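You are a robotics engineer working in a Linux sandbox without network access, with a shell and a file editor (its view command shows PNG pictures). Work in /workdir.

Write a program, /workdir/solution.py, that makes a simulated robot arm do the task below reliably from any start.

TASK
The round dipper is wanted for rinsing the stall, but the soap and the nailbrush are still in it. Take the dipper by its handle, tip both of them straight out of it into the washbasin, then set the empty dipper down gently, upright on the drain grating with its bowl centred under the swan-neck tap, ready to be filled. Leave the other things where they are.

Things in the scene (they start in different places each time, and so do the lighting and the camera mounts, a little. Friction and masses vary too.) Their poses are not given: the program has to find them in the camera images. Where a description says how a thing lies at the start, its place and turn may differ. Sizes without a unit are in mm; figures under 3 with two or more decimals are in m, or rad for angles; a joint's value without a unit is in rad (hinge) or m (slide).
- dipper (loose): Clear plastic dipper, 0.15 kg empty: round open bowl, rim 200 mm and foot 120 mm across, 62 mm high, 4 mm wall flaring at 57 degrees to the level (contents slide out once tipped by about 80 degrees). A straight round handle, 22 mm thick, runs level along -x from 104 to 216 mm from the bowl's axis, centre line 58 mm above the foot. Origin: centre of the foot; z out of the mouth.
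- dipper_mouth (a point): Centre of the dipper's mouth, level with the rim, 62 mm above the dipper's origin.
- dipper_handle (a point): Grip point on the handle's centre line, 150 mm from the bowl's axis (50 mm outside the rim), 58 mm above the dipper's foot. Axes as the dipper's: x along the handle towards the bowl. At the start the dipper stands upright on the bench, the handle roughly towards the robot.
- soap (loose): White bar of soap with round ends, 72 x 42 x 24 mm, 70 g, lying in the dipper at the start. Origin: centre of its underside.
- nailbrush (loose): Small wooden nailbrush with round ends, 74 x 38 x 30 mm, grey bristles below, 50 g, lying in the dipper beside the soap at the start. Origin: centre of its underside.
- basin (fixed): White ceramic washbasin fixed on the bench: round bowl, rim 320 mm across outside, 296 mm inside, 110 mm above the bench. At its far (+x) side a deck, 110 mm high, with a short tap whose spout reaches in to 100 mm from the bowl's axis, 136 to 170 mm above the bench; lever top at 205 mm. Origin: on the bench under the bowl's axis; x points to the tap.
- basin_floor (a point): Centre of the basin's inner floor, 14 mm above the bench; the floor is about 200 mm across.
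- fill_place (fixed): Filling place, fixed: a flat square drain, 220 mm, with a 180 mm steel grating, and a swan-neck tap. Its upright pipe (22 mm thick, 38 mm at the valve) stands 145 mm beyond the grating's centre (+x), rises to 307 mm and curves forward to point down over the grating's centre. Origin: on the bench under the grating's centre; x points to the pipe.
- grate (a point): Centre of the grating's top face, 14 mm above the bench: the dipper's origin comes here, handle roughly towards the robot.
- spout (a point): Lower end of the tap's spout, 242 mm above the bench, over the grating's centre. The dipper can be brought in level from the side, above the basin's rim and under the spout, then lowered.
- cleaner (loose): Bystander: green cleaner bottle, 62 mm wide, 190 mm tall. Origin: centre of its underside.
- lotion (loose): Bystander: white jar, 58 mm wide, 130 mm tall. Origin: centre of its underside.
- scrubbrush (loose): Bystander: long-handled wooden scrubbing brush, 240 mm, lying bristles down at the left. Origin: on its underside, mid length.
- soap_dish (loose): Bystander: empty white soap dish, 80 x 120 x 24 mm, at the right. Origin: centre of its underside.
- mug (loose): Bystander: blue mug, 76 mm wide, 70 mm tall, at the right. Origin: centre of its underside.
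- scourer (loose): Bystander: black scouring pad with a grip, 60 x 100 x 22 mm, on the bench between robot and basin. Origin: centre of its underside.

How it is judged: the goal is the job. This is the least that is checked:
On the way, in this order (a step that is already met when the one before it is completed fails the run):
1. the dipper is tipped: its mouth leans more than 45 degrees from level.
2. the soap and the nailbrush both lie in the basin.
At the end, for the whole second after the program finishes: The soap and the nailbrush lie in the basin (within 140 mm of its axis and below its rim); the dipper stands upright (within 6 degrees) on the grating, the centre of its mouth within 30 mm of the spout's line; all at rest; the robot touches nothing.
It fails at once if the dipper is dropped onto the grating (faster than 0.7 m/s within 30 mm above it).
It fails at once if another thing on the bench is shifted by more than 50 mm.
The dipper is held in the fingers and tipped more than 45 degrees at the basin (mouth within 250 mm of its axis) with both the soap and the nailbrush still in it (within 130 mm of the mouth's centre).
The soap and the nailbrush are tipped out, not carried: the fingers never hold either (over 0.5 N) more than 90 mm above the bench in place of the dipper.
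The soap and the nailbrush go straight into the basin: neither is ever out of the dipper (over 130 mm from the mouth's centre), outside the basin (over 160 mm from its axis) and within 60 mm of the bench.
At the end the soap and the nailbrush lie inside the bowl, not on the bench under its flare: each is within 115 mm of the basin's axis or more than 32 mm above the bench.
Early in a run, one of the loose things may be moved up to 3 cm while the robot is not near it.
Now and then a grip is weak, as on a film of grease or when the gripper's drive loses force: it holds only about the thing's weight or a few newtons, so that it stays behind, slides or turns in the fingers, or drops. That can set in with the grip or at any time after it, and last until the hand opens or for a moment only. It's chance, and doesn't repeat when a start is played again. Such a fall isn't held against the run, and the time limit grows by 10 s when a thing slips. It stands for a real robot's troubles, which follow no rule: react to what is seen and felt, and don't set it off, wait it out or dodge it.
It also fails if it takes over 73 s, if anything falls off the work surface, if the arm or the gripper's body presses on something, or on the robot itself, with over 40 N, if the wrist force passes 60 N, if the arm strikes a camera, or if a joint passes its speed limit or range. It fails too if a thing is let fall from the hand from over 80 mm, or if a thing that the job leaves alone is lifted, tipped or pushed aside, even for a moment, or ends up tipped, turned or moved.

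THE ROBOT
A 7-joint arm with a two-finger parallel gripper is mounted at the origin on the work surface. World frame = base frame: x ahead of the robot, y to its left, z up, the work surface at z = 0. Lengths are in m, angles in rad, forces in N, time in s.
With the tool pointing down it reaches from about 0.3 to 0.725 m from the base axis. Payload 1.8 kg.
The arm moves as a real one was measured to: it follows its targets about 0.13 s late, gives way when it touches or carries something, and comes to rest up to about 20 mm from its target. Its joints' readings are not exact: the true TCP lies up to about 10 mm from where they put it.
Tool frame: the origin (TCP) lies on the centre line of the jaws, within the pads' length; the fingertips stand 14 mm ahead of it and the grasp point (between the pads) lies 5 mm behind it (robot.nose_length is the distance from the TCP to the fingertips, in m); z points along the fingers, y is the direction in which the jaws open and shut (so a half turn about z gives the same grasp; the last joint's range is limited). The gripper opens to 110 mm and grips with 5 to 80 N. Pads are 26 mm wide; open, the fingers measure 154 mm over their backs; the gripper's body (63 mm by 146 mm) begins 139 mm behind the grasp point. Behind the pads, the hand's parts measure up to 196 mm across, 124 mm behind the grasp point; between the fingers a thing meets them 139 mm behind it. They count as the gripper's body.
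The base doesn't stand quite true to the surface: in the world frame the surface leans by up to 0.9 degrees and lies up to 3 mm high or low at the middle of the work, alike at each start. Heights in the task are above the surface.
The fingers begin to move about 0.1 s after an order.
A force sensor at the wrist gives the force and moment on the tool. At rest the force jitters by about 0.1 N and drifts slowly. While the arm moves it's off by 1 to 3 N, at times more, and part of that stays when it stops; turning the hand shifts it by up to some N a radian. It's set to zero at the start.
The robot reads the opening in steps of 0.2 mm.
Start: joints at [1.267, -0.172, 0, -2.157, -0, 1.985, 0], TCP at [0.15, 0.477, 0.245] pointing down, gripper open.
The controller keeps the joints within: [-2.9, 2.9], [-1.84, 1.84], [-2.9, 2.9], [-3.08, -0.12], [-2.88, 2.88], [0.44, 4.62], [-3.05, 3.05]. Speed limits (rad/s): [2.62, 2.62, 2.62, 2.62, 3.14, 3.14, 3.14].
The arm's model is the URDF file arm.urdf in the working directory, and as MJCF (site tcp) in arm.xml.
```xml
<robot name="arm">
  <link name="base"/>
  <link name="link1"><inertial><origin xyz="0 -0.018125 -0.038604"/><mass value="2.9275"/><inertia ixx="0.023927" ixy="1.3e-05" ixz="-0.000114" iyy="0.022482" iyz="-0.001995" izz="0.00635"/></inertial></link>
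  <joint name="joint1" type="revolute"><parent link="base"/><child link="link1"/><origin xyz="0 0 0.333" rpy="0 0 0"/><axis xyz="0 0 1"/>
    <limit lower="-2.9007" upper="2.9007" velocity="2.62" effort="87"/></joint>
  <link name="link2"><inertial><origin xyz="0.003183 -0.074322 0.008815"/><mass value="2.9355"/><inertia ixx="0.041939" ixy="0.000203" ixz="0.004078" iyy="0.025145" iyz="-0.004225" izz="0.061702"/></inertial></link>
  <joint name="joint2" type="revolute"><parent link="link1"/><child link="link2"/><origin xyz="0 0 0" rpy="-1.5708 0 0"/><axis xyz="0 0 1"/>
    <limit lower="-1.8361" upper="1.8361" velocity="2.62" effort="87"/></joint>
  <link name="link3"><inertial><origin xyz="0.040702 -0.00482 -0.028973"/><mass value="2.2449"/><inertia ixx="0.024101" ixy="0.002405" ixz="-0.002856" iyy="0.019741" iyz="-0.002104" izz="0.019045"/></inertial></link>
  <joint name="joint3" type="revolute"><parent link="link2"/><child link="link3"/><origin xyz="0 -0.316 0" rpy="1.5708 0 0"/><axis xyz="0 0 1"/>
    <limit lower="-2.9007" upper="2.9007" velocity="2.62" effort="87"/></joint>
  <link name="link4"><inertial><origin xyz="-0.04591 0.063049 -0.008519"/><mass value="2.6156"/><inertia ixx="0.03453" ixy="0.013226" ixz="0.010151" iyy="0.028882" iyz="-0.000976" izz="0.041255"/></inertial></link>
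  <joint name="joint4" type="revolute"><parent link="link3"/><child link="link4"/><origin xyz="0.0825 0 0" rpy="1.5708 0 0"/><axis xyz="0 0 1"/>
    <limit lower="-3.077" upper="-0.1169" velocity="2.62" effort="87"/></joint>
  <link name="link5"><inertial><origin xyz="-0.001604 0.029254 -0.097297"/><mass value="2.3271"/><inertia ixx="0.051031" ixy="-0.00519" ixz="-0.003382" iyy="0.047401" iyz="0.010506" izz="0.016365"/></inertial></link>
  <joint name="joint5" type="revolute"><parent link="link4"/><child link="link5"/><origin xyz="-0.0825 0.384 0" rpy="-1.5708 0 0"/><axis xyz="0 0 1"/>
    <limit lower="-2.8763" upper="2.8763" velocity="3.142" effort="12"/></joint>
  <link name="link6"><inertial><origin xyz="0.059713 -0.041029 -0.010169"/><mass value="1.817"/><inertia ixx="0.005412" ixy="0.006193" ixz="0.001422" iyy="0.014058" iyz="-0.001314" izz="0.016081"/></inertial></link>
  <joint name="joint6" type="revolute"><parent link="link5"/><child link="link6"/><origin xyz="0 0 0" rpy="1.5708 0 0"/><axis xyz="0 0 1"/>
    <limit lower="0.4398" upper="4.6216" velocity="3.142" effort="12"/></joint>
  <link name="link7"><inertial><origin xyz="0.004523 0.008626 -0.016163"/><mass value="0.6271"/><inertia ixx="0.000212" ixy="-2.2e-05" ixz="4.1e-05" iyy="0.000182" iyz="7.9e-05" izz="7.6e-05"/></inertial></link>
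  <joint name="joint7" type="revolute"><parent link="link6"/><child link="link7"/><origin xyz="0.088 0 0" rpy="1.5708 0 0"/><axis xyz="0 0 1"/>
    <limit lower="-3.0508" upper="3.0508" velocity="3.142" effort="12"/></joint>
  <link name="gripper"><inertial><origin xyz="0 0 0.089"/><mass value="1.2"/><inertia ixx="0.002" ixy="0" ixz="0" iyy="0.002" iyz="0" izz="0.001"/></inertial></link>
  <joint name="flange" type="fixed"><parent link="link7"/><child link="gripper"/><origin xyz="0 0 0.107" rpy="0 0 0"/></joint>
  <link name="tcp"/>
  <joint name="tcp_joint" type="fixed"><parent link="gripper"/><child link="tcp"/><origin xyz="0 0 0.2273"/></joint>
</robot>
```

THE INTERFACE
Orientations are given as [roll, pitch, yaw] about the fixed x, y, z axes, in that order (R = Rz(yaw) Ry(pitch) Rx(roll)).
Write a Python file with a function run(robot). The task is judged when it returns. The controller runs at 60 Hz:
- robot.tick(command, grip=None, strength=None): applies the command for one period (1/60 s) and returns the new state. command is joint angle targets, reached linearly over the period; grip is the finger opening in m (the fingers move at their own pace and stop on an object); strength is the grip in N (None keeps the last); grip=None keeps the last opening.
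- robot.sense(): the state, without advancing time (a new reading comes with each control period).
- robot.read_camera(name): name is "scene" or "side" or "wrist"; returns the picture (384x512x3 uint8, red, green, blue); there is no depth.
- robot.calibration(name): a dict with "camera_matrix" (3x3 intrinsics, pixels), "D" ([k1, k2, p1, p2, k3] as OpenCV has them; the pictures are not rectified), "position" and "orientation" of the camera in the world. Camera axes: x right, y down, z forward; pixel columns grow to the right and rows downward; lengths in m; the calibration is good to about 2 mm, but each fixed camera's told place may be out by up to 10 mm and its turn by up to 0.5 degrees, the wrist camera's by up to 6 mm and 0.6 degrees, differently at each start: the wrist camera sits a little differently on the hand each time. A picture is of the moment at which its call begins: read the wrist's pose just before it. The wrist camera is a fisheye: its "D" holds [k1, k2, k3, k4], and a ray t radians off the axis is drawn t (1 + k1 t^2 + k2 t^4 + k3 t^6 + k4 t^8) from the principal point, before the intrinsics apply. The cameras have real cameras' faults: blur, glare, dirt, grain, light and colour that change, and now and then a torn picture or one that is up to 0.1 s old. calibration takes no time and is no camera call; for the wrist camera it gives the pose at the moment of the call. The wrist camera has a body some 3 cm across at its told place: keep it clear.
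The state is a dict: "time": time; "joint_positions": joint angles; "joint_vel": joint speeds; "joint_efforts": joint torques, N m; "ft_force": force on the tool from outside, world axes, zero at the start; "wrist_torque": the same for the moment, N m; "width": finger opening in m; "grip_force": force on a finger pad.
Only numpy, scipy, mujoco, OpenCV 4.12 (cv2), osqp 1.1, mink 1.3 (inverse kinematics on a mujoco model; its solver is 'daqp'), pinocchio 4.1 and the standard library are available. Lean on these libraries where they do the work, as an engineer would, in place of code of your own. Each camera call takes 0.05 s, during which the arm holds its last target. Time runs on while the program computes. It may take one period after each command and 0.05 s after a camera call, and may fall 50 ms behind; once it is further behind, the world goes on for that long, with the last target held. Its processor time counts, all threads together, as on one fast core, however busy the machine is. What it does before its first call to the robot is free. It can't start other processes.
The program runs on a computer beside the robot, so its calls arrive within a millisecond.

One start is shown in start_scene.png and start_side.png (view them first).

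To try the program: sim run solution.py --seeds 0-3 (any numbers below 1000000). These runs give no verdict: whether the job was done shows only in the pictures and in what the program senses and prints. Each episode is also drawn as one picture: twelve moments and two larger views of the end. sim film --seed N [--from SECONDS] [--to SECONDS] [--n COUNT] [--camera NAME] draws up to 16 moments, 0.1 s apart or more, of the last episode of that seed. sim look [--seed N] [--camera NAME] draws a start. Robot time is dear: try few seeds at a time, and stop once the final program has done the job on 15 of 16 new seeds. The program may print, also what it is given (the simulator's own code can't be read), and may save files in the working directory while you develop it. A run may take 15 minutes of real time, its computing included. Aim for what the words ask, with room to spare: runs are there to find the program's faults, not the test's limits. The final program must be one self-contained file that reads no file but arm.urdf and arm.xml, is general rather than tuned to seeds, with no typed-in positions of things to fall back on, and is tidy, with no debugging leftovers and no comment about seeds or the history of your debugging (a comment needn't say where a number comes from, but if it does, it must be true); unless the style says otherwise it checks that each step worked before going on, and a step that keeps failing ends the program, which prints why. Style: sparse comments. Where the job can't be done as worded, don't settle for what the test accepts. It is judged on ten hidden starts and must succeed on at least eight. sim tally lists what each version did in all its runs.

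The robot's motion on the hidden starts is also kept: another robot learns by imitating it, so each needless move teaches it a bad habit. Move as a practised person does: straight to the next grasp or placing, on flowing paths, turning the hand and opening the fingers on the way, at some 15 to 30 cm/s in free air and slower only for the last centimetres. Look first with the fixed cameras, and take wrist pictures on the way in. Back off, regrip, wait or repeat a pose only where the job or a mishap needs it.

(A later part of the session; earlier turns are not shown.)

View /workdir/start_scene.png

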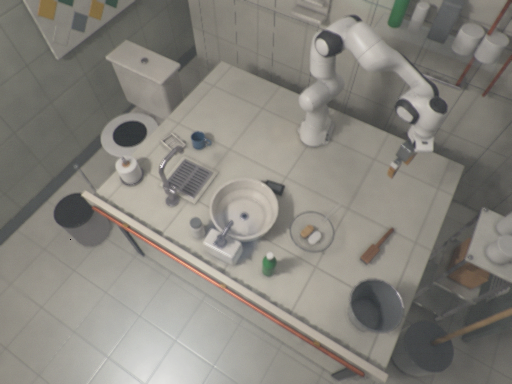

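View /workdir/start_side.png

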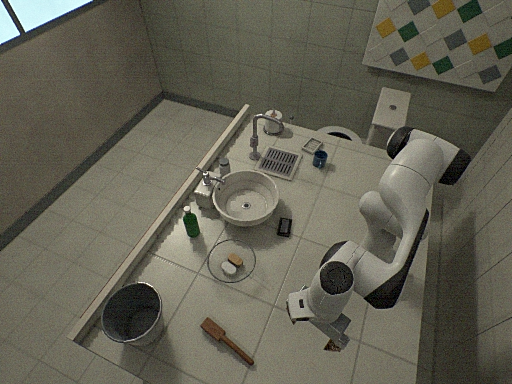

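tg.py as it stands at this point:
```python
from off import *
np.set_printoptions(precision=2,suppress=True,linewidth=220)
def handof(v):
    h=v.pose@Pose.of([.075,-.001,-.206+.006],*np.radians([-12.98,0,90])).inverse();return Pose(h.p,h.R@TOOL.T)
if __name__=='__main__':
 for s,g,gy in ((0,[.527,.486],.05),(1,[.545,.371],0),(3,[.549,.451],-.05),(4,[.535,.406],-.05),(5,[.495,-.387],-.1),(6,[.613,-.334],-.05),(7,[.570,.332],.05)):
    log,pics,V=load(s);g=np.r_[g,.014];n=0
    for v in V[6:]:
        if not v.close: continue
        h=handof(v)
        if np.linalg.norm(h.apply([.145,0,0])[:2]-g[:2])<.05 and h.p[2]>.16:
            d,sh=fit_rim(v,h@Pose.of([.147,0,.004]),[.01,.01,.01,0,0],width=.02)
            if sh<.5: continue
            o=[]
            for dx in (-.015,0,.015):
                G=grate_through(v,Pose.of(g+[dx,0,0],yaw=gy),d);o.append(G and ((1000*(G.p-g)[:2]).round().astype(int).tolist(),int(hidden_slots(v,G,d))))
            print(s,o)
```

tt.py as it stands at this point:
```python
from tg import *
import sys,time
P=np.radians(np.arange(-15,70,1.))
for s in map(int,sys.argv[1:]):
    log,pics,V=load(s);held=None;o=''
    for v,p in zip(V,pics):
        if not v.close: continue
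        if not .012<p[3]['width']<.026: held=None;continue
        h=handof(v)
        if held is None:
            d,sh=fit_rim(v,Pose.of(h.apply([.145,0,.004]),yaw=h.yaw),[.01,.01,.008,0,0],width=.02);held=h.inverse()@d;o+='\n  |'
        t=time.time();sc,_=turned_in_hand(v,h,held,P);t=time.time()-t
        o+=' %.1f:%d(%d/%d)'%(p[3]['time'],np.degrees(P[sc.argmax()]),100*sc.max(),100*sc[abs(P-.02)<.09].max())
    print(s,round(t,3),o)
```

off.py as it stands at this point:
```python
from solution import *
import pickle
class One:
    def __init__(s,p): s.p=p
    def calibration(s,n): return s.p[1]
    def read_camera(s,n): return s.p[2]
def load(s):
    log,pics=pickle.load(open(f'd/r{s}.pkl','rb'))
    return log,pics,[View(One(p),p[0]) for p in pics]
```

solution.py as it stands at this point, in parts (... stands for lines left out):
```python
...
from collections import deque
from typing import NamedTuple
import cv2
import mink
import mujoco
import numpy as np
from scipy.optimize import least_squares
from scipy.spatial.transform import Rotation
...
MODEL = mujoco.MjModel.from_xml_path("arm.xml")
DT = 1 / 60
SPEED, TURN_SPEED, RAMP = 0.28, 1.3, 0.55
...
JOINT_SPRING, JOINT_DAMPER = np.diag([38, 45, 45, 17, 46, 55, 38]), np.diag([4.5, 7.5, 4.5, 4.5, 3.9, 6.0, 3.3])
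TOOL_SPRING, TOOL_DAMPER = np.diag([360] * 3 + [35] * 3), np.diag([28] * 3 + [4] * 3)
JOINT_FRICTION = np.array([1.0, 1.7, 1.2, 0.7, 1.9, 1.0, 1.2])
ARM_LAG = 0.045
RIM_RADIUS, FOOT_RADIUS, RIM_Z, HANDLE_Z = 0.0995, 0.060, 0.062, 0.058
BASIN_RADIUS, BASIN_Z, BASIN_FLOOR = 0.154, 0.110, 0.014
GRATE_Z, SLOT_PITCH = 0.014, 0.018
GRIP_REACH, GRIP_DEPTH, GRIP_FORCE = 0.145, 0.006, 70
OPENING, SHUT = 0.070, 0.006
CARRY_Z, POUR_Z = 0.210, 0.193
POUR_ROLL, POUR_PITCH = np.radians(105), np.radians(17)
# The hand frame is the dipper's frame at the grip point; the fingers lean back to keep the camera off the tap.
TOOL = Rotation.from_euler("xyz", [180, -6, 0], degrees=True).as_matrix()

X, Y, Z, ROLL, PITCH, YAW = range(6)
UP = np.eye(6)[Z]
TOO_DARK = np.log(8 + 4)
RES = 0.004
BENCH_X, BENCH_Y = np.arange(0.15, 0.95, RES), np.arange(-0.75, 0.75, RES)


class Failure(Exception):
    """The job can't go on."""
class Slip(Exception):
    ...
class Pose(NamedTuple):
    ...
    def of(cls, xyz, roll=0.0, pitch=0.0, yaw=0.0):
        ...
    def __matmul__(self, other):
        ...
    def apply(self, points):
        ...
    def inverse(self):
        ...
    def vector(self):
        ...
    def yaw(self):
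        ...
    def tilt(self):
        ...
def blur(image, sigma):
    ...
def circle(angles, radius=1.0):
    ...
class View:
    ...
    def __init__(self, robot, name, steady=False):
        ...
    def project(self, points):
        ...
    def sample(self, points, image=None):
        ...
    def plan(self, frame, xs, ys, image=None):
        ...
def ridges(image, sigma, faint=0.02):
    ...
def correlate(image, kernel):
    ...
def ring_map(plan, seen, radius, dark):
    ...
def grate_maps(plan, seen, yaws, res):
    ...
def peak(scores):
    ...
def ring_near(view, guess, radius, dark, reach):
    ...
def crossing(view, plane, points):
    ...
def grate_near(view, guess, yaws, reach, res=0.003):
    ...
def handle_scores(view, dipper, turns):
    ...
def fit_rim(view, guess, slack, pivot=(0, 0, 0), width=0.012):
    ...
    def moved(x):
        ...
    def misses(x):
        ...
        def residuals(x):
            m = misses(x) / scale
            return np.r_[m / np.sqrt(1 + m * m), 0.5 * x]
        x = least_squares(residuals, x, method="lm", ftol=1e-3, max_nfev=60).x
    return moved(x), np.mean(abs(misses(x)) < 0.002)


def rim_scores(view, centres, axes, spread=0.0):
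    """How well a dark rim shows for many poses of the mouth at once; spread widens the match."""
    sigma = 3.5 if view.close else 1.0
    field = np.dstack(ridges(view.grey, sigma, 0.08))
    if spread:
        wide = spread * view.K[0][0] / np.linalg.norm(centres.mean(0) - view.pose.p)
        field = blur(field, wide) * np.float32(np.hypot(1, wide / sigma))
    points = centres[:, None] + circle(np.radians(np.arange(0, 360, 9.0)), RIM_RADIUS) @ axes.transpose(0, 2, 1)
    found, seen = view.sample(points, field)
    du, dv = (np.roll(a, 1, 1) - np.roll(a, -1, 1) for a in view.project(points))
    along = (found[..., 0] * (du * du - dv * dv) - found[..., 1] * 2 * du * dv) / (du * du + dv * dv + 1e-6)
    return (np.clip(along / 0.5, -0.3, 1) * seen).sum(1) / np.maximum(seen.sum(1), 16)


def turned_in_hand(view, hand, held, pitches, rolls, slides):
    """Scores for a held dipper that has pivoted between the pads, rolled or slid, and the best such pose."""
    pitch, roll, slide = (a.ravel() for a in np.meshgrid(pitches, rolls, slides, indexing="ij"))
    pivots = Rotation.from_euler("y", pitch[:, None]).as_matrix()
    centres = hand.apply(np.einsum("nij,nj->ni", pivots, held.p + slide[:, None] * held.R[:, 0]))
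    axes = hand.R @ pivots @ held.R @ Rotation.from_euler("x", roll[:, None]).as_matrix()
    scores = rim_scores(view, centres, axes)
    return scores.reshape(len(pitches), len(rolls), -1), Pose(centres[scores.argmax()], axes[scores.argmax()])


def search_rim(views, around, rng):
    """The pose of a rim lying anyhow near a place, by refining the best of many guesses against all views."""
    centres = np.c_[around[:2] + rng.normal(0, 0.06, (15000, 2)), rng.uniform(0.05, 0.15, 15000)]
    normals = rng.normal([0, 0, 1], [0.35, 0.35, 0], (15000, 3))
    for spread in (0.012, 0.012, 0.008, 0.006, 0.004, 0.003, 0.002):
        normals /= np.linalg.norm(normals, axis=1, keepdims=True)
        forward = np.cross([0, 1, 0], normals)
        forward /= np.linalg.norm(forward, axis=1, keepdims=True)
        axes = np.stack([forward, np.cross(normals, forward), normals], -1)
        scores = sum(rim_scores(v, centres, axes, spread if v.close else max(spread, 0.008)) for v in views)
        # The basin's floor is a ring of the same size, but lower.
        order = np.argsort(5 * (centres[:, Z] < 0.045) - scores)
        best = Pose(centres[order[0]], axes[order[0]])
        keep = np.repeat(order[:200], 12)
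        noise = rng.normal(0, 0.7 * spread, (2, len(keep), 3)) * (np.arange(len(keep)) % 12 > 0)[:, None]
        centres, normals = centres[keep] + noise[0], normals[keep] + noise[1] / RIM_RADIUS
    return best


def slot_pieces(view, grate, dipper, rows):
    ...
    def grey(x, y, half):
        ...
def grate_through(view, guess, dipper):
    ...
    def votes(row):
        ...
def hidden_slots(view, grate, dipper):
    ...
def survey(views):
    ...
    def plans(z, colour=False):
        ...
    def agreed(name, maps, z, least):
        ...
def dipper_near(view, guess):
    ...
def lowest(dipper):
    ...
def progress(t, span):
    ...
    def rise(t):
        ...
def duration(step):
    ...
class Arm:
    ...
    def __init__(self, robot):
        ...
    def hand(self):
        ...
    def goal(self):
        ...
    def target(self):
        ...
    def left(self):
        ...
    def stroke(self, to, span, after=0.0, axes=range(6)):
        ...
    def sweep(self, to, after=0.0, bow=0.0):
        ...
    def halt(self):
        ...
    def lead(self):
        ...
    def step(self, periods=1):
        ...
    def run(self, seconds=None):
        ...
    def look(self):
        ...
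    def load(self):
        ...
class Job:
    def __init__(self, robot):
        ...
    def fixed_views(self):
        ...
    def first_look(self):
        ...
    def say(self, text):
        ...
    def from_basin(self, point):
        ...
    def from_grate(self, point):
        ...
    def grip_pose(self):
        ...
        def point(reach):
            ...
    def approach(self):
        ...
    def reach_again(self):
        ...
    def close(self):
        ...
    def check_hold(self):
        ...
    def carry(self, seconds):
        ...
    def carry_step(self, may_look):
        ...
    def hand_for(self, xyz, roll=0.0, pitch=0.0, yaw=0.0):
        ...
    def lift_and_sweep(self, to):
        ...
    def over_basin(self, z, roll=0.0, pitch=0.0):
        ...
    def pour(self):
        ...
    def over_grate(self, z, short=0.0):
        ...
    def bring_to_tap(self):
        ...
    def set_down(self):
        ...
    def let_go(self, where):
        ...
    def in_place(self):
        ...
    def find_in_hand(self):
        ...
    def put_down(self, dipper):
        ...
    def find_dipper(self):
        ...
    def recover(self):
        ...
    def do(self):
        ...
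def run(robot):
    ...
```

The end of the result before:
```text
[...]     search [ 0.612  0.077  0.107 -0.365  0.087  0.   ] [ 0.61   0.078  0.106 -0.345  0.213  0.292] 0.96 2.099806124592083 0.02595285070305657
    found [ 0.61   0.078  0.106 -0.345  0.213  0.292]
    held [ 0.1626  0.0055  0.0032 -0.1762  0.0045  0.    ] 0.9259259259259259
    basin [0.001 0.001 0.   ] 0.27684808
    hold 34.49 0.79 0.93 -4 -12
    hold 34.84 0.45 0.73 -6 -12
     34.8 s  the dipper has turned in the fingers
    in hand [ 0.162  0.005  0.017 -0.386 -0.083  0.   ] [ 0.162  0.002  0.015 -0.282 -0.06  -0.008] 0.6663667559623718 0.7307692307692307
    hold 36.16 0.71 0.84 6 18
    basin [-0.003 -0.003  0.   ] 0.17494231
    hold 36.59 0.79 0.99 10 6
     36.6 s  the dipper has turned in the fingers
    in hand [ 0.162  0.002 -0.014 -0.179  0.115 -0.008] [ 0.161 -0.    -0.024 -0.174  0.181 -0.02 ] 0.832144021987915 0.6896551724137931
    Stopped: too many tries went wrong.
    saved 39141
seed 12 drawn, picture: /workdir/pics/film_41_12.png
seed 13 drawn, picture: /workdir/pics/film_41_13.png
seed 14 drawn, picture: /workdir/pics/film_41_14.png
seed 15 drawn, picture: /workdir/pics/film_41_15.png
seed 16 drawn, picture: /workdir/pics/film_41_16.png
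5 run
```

```bash
cd /workdir; cat > showt.py <<'E'
import sys,pickle,cv2,numpy as np
ims=[]
for a in sys.argv[1:]:
  s,idx=a.split(':')
  log,pics=pickle.load(open(f'd/r{s}.pkl','rb'))
  for t in idx.split(','):
    cam={'s':'side','c':'scene'}.get(t[-1],'wrist');t=float(t.rstrip('sc'))
    n,c,im,st=min((p for p in pics if p[0]==cam),key=lambda p:abs(p[3]['time']-t))
    im=np.clip(im[:,:,::-1]*max(1,110/im.mean()),0,255).astype(np.uint8).copy();cv2.putText(im,f'{s} {st["time"]:.2f} w{st["width"]*1000:.1f}',(5,375),0,.7,(0,0,255),2);ims.append(im)
w=4
while len(ims)%w: ims.append(ims[0]*0)
cv2.imwrite('v.png',np.vstack([np.hstack(ims[i:i+w]) for i in range(0,len(ims),w)]))
E
python showt.py 12:4,5.5,5.82,6.35 13:14.0,14.68 16:5.7,8.05,8.43,8.7,10.17,13.5,13.97,14.2,19,21.02,27.71,34.84,36.59,26
```

View /workdir/v.png

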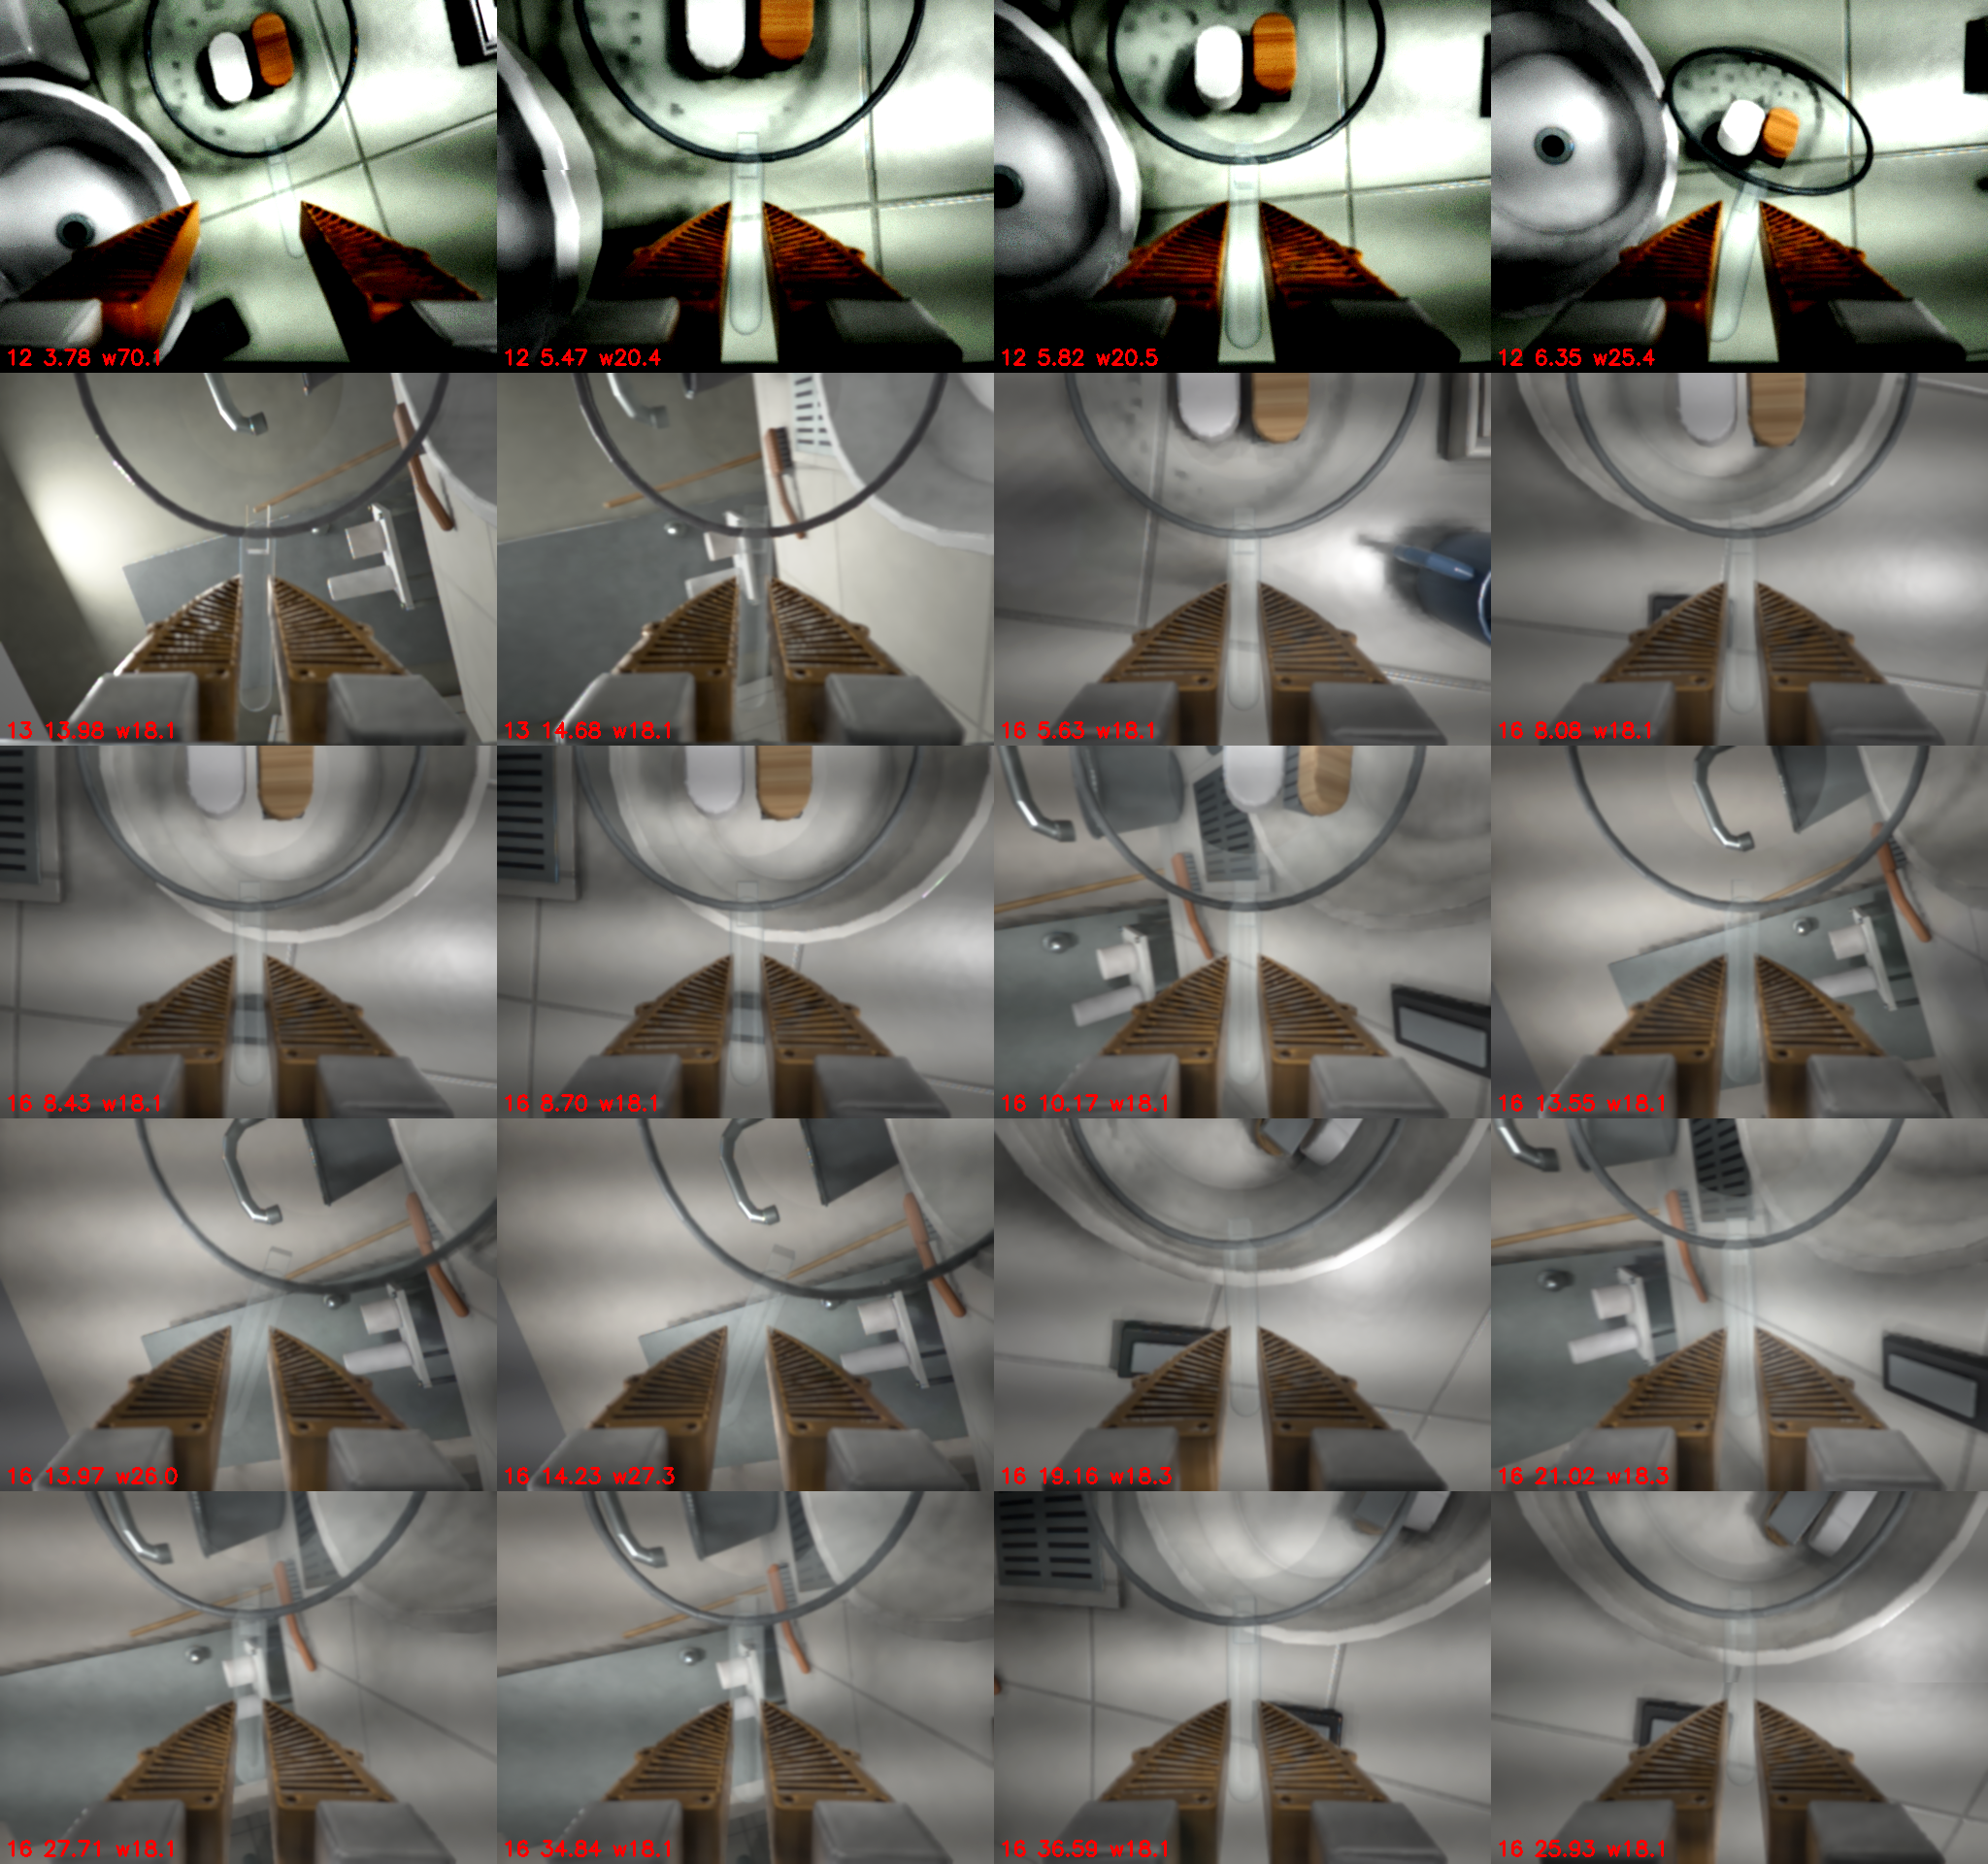

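```bash
cd /workdir; python - <<'E'
s=open('solution.py').read()
def rep(a,b,new):
    global s
    i=s.index(a);j=s.index(b,i) if b else len(s);s=s[:i]+new+s[j:]
rep("    sigma = 3.5 if view.close","def turned_in_hand",'''    sigma, size = (3.0, 15) if view.close else (1.0, 5)
    darkness = cv2.morphologyEx(blur(view.grey, sigma / 2), cv2.MORPH_BLACKHAT, np.ones((size, size), np.uint8))
    field = np.dstack(ridges(view.grey, sigma, 0.005)) * np.tanh(darkness / (0.2 if view.close else 0.1))[..., None]
    if spread:
        wide = spread * view.K[0][0] / np.linalg.norm(centres.mean(0) - view.pose.p)
        field = blur(field, wide) * np.float32(np.hypot(1, wide / sigma))
    points = centres[:, None] + circle(np.radians(np.arange(0, 360, 9.0)), RIM_RADIUS) @ axes.transpose(0, 2, 1)
    found, seen = view.sample(points, field)
    du, dv = (np.roll(a, 1, 1) - np.roll(a, -1, 1) for a in view.project(points))
    along = (found[..., 0] * (du * du - dv * dv) - found[..., 1] * 2 * du * dv) / (du * du + dv * dv + 1e-6)
    # Seen edge-on, a rim would match any straight line.
    sight = centres - view.pose.p
    facing = abs(np.sum(sight * axes[..., 2], 1)) / np.linalg.norm(sight, axis=1)
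    return (np.clip(along / 0.7, -0.3, 1) * seen).sum(1) / np.maximum(seen.sum(1), 16) * np.minimum(facing / 0.3, 1)


''')
open('solution.py','w').write(s)
E
cat > tt.py <<'E'
from tg import *
import sys,time
P=np.radians(np.arange(-14,70,1.5));Rr=np.radians(np.arange(-40,41,4))
for s in map(int,sys.argv[1:]):
    log,pics,V=load(s);held=None;o='';n=0
    for v,p in zip(V,pics):
        if not v.close: continue
        if not .006<p[3]['width']<.03: held=None;continue
        h=handof(v)
        if held is None:
            n+=1
            if n>1 and s in (10,11,15,16): break
            d,sh=fit_rim(v,Pose.of(h.apply([.145,0,.004]),yaw=h.yaw),[.01,.01,.008,0,0],width=.02);held=h.inverse()@d;o+='\n  |'
        t=time.time();sc,_=turned_in_hand(v,h,held,P,Rr,[0.]);t=time.time()-t
        un=sc[abs(P-.03)<.19][:,abs(Rr)<.3].max();k=peak(sc)
        o+=' %d(%d)'%(np.degrees(P[k[0]]),100*un) if sc.max()==un and un>.5 else ' [t%.1f p%d r%d %d/%d]'%(p[3]['time'],np.degrees(P[k[0]]),np.degrees(Rr[k[1]]),100*sc.max(),100*un)
    print(s,round(t,3),o)
E
python tt.py 1 2 3 4 5 6 7 8 9 10 11 12 13 14 15 16
```

```text
1 0.007 
  | 1(94) 1(94) 1(99) 1(90) 4(75) 5(86) 7(88) 8(78) 1(78) 4(83) 8(81) 4(88) 2(91) 1(85) 0(89) 2(76) 5(75) 4(70) 0(74) 7(76) 8(68) 4(69)
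2 0.007 
  | 2(82) 4(84) 2(77) 2(90) 2(78) 1(81) 10(96) 8(92)
3 0.007 
  | -2(100) 0(100) 1(98) -5(77) 0(77) -2(68) 2(96) 1(99) 1(100) 1(93) 0(97) 0(95) 0(98) 1(91) 0(100) -2(91) 0(97) 0(97) -2(94) -3(92)
4 0.007 
  | -2(100) 1(100) 0(100) 1(100) 1(87) 2(88) 2(100) 2(96) 2(99) 1(92) 0(98) 0(99) 0(99) 0(98) 1(99) 0(100) 2(100) 2(96) 2(100) 2(96) 2(96) 1(98) 2(99) 2(96)
5 0.007 
  | 4(92) 4(93) [t4.1 p14 r-16 86/86] 4(88) 4(87) 5(92) 5(93) 5(74) 7(73) 2(93) 4(70) 2(84) 0(86) 0(86) 0(88) 1(70) 1(87) 2(76) 2(80) 4(75) 1(73) [t10.8 p28 r-4 66/66] 2(65) 4(71) 5(71) 4(74)
6 0.007 
  | 2(99) 4(98) 4(99) 4(99) 4(86) 4(96) 4(97) 2(97) 1(94) 0(96) -2(98) -2(99) 0(99) 0(98) 0(97) 1(84) 1(87) 1(97) 1(94) 0(94) 0(98) 0(96) 0(93)
7 0.007 
  | 0(90) 0(86) -5(82) 0(85) 1(98) 2(96) 0(88) 5(86) 2(95) 1(98) 1(100) 0(98) 0(99) 0(99) 0(88) 0(92) 1(77) -5(72) 1(94) 0(94) 0(99) -2(96) 1(94) 1(100)
8 0.006 
  | 0(96) 4(96) [t4.4 p34 r0 84/50] [t4.8 p53 r4 65/17] [t4.9 p53 r4 65/14] [t5.2 p53 r0 67/13]
  | 0(89) 2(88) 1(83) 7(77) 2(78) 1(80) 4(98) 4(100) 2(99) 1(100) 0(100) -2(98) -2(98) 0(96) 0(94) -3(100) 0(94) 2(86) 2(91) 2(81) 2(82) 0(82) 2(86) 2(86)
9 0.006 
  | 0(99) 2(100) 8(100) [t4.2 p25 r0 90/70] [t4.5 p55 r4 81/11] [t5.0 p56 r8 60/16] [t5.0 p68 r20 38/19] [t5.3 p65 r12 26/11]
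10 0.007 
  | 0(100) 2(100) 5(100) 5(91) 4(98) 10(89) [t7.3 p26 r0 72/61] [t7.4 p10 r28 58/48] [t7.5 p25 r-20 54/48] [t7.7 p-9 r24 58/47]
11 0.006 
  | 0(100) 2(100) 2(100) 4(99) 4(92) 2(94) 4(97) 4(99) 2(100) 2(100) 2(97) -2(100) -2(100) -2(100) -2(100) 1(99) -2(100) 7(100) [t10.2 p0 r24 73/61] [t10.5 p-6 r36 58/23]
12 0.007 
  | -2(100) 0(100) [t5.8 p23 r-4 86/86] [t6.1 p46 r-4 54/21] [t6.3 p50 r4 41/19]
  | -2(97) -2(96) 2(97) 4(94) 5(94) 4(100) 5(95) 2(72) 2(79) 7(94) 1(81) 2(68) 0(98) 1(93) 0(94) -2(99) 0(76) -2(87) 5(80) -2(70) 0(92) 4(84) 5(86) 4(82) 4(81) 1(93) 2(89)
13 0.007 
  | 0(100) 1(100) 4(98) 8(82) [t6.0 p49 r-4 49/12] [t6.1 p56 r-8 55/9] [t6.3 p56 r-4 86/1]
  | 0(100) 1(100) 2(100) 2(93) 2(89) 2(84) 1(73) 2(100) 1(100) 4(100) 2(100) 1(93) 1(97) -2(98) -2(99) -2(99) -2(82) -3(72) 0(78) -2(100) 0(100) 0(100) 1(94) 0(99) -2(98) 2(97) 0(90) 0(91) -2(95)
14 0.007 
  | -2(100) 1(100) 2(100) 2(100) 4(100) 8(95) [t5.0 p41 r0 69/20] [t5.2 p59 r0 84/19]
  | 0(100) 1(100) 1(100) 1(100) 2(100) 4(87) 2(79) 2(85) 0(86) 5(94) 4(82) 2(82) 2(90) 2(97) 2(99) 1(100) -2(100) -2(100) -2(100) -2(100) 0(100) 1(86) -2(92) -3(89) -2(97) -2(98) -2(99) -2(100) 0(94)
15 0.006 
  | 1(98) 2(96) 4(88) 2(77) 2(78) 2(83) 2(80) 2(100) 4(98) 2(100) 1(100) [t7.1 p-6 r20 59/48]
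16 0.006 
  | 1(94) 2(97) 2(99) 4(100) 2(99) 2(97) 2(98) 2(100) 2(74) 4(85) 4(89) 7(81) 8(75) 0(76) -3(75) -3(73) 4(82) 2(91) 2(85) 4(88) 4(78) 4(77) 2(73) 1(73) 4(73) 2(97) 2(90) 1(80) 2(72) 2(66) -2(89) [t13.9 p29 r40 30/9] [t14.0 p23 r40 26/8] [t14.2 p23 r40 26/9]
```

```bash
cd /workdir; python - <<'E'
s=open('solution.py').read()
s=s.replace("def rim_scores(view, centres, axes, spread=0.0):","def rim_scores(view, centres, axes, weights=1.0, spread=0.0):")
s=s.replace("circle(np.radians(np.arange(0, 360, 9.0)), RIM_RADIUS)","circle(RIM_ANGLES, RIM_RADIUS)")
s=s.replace("    return (np.clip(along / 0.7, -0.3, 1) * seen).sum(1) / np.maximum(seen.sum(1), 16) * np.minimum(facing / 0.3, 1)","    counted = seen * weights\n    mean = (np.clip(along / 0.7, -0.3, 1) * counted).sum(1) / np.maximum(counted.sum(1), 0.25 * np.mean(weights) * len(RIM_ANGLES))\n    return mean * np.minimum(facing / 0.3, 1)")
s=s.replace("    scores = rim_scores(view, centres, axes)\n","    # Next to the handle the rim hardly shifts in the picture, whatever the dipper does.\n    scores = rim_scores(view, centres, axes, np.where(np.cos(RIM_ANGLES) < -0.75, 0.15, 1.0))\n")
s=s.replace("rim_scores(v, centres, axes, spread if","rim_scores(v, centres, axes, spread=spread if")
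s=s.replace("TOO_DARK = np","RIM_ANGLES = np.radians(np.arange(0, 360, 7.5))\nHANDLE_YAWS = np.radians(np.arange(-60, 60.1, 0.5))\nTOO_DARK = np")
open('solution.py','w').write(s)
E
sed -i 's/abs(P-.03)<.19\]\[:,abs(Rr)<.3\]/abs(P-.03)<.17][:,abs(Rr)<.16]/; s/sc.max()==un and un>.5/sc.max()<un+.04 and un>.5/' tt.py; python tt.py 1 2 3 4 5 6 7 8 9 10 11 12 13 14 15 16
```

```text
1 0.008 
  | 1(91) 4(91) 4(100) 4(80) 4(54) 5(73) 7(78) 4(60) 7(61) 4(68) 4(69) 4(86) 1(92) 0(81) 0(89) 1(84) 4(56) [t12.7 p7 r4 47/47] 4(57) 4(62) [t13.5 p0 r40 48/46] [t13.7 p4 r0 45/45]
2 0.008 
  | 1(86) 4(89) 4(75) 2(96) 7(72) 5(73) 10(91) 8(90)
3 0.008 
  | -2(100) 1(100) 1(99) 2(71) 1(93) 2(86) 2(100) 1(89) 1(100) 1(91) 0(99) 0(96) 0(99) 1(96) 0(98) 1(93) 1(100) 1(92) 0(89) 1(88)
4 0.009 
  | -2(100) 1(100) 0(100) 1(100) 1(96) 2(96) 4(99) 1(91) 2(98) 1(97) -2(99) -2(100) -2(100) -2(99) 1(99) 1(100) 2(99) 2(93) 2(99) 2(94) 2(97) 2(96) 2(94) 2(94)
5 0.007 
  | -2(86) 5(89) 14(75) 1(79) 4(80) 5(98) 5(97) 4(54) 13(59) 1(90) [t7.2 p-3 r12 58/52] 1(87) 0(78) -2(79) 1(87) [t8.9 p1 r12 78/61] 0(79) 2(62) 4(67) 1(60) 4(56) [t10.8 p28 r-4 48/40] [t10.9 p23 r16 48/40] [t11.0 p-2 r-36 56/45] [t11.4 p23 r24 47/44] [t11.8 p28 r0 57/51]
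6 0.007 
  | 1(99) 4(99) 4(99) 4(99) 2(96) 2(98) 1(97) 1(99) 1(98) 0(98) -2(99) -2(99) 0(99) 0(99) 1(99) 0(93) 1(85) -2(94) 0(94) 0(94) 0(99) 0(99) 0(98)
7 0.007 
  | 1(81) 4(78) -2(67) 0(95) 1(99) 2(97) 1(87) 5(75) 2(93) 1(98) 0(100) 0(98) 0(99) 1(99) 0(93) 0(100) 1(81) -3(58) -2(97) 0(89) 0(99) 0(100) 0(98) 0(100)
8 0.008 
  | 0(98) 4(96) [t4.4 p34 r0 80/24] [t4.8 p55 r8 60/22] [t4.9 p53 r4 64/9] [t5.2 p53 r0 66/4]
  | 1(87) 2(85) 1(81) 2(88) 2(93) 1(79) 4(99) 2(100) 2(97) 1(100) 0(100) -2(92) -2(93) 0(94) -2(97) -3(100) 2(97) 2(90) 1(90) 1(79) 2(86) 0(85) 2(90) 2(89)
9 0.007 
  | 1(99) 4(100) 10(100) [t4.2 p26 r0 91/37] [t4.5 p55 r4 75/11] [t5.0 p56 r8 55/7] [t5.0 p68 r16 34/13] [t5.3 p56 r40 29/15]
10 0.007 
  | 0(100) 2(100) 4(100) 5(87) 4(96) 10(92) [t7.3 p26 r0 80/32] [t7.4 p37 r-4 56/15] [t7.5 p38 r-12 60/15] [t7.7 p38 r-8 71/21]
11 0.008 
  | 0(100) 2(100) 2(100) 4(99) 4(97) 5(99) 4(99) 4(99) 4(100) 2(100) 1(98) -2(100) -2(100) -2(100) -2(100) 1(99) -2(100) 8(100) [t10.2 p13 r20 71/46] [t10.5 p8 r36 48/26]
12 0.008 
  | -2(100) 1(100) [t5.8 p23 r-4 90/43] [t6.1 p46 r-4 55/19] [t6.3 p50 r4 50/18]
  | 1(95) 1(93) 4(93) 2(88) 1(91) 1(98) 5(98) 2(53) 2(65) 5(85) 1(82) 2(81) 0(99) 0(91) -2(92) -2(99) [t14.4 p0 r-12 93/86] 2(85) 5(70) [t15.4 p1 r0 47/47] 1(88) 1(95) 4(82) 1(86) 1(80) 1(94) 2(91)
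13 0.009 
  | 0(99) 1(100) 4(95) 0(72) [t6.0 p49 r-4 43/17] [t6.1 p55 r-8 51/9] [t6.3 p56 r-4 82/3]
  | 0(100) 1(100) 2(98) 4(90) 2(90) 4(95) 1(89) 2(100) 1(100) 4(95) 2(100) 2(98) 1(99) -2(98) -2(99) -2(99) [t14.7 p-2 r-12 97/92] -3(79) 0(81) 0(96) 0(95) 0(100) 0(90) 0(100) -2(95) 4(92) 0(79) [t17.9 p0 r-12 83/79] -2(94)
14 0.008 
  | 0(100) 1(100) 2(100) 2(100) 5(97) 8(91) [t5.0 p41 r0 65/11] [t5.2 p59 r0 88/11]
  | -2(100) 0(100) 1(100) 1(99) 2(100) 2(76) 2(80) 2(95) 2(88) 7(91) 2(68) 2(70) 2(86) 2(99) 2(99) 1(100) -2(100) -2(100) -2(100) -2(100) 0(100) 0(75) 1(91) 1(78) -2(96) -2(99) -2(97) -2(95) -2(99)
15 0.008 
  | 1(95) 2(93) 4(87) 2(71) 2(95) 2(94) 2(91) 2(100) 4(98) 2(100) 1(99) [t7.1 p-8 r20 68/40]
16 0.008 
  | 1(94) 2(96) 4(100) 2(100) 4(98) 2(98) 2(98) 2(100) 2(72) 4(82) 4(87) 7(72) -5(62) 0(77) 0(72) -3(65) 4(86) 2(80) 2(90) 4(85) 4(73) 4(74) 2(74) 0(57) 0(71) 2(94) 2(89) 4(83) 2(83) 2(80) [t13.6 p-2 r-12 88/81] [t13.9 p23 r40 41/3] [t14.0 p23 r40 35/2] [t14.2 p23 r40 34/2]
```

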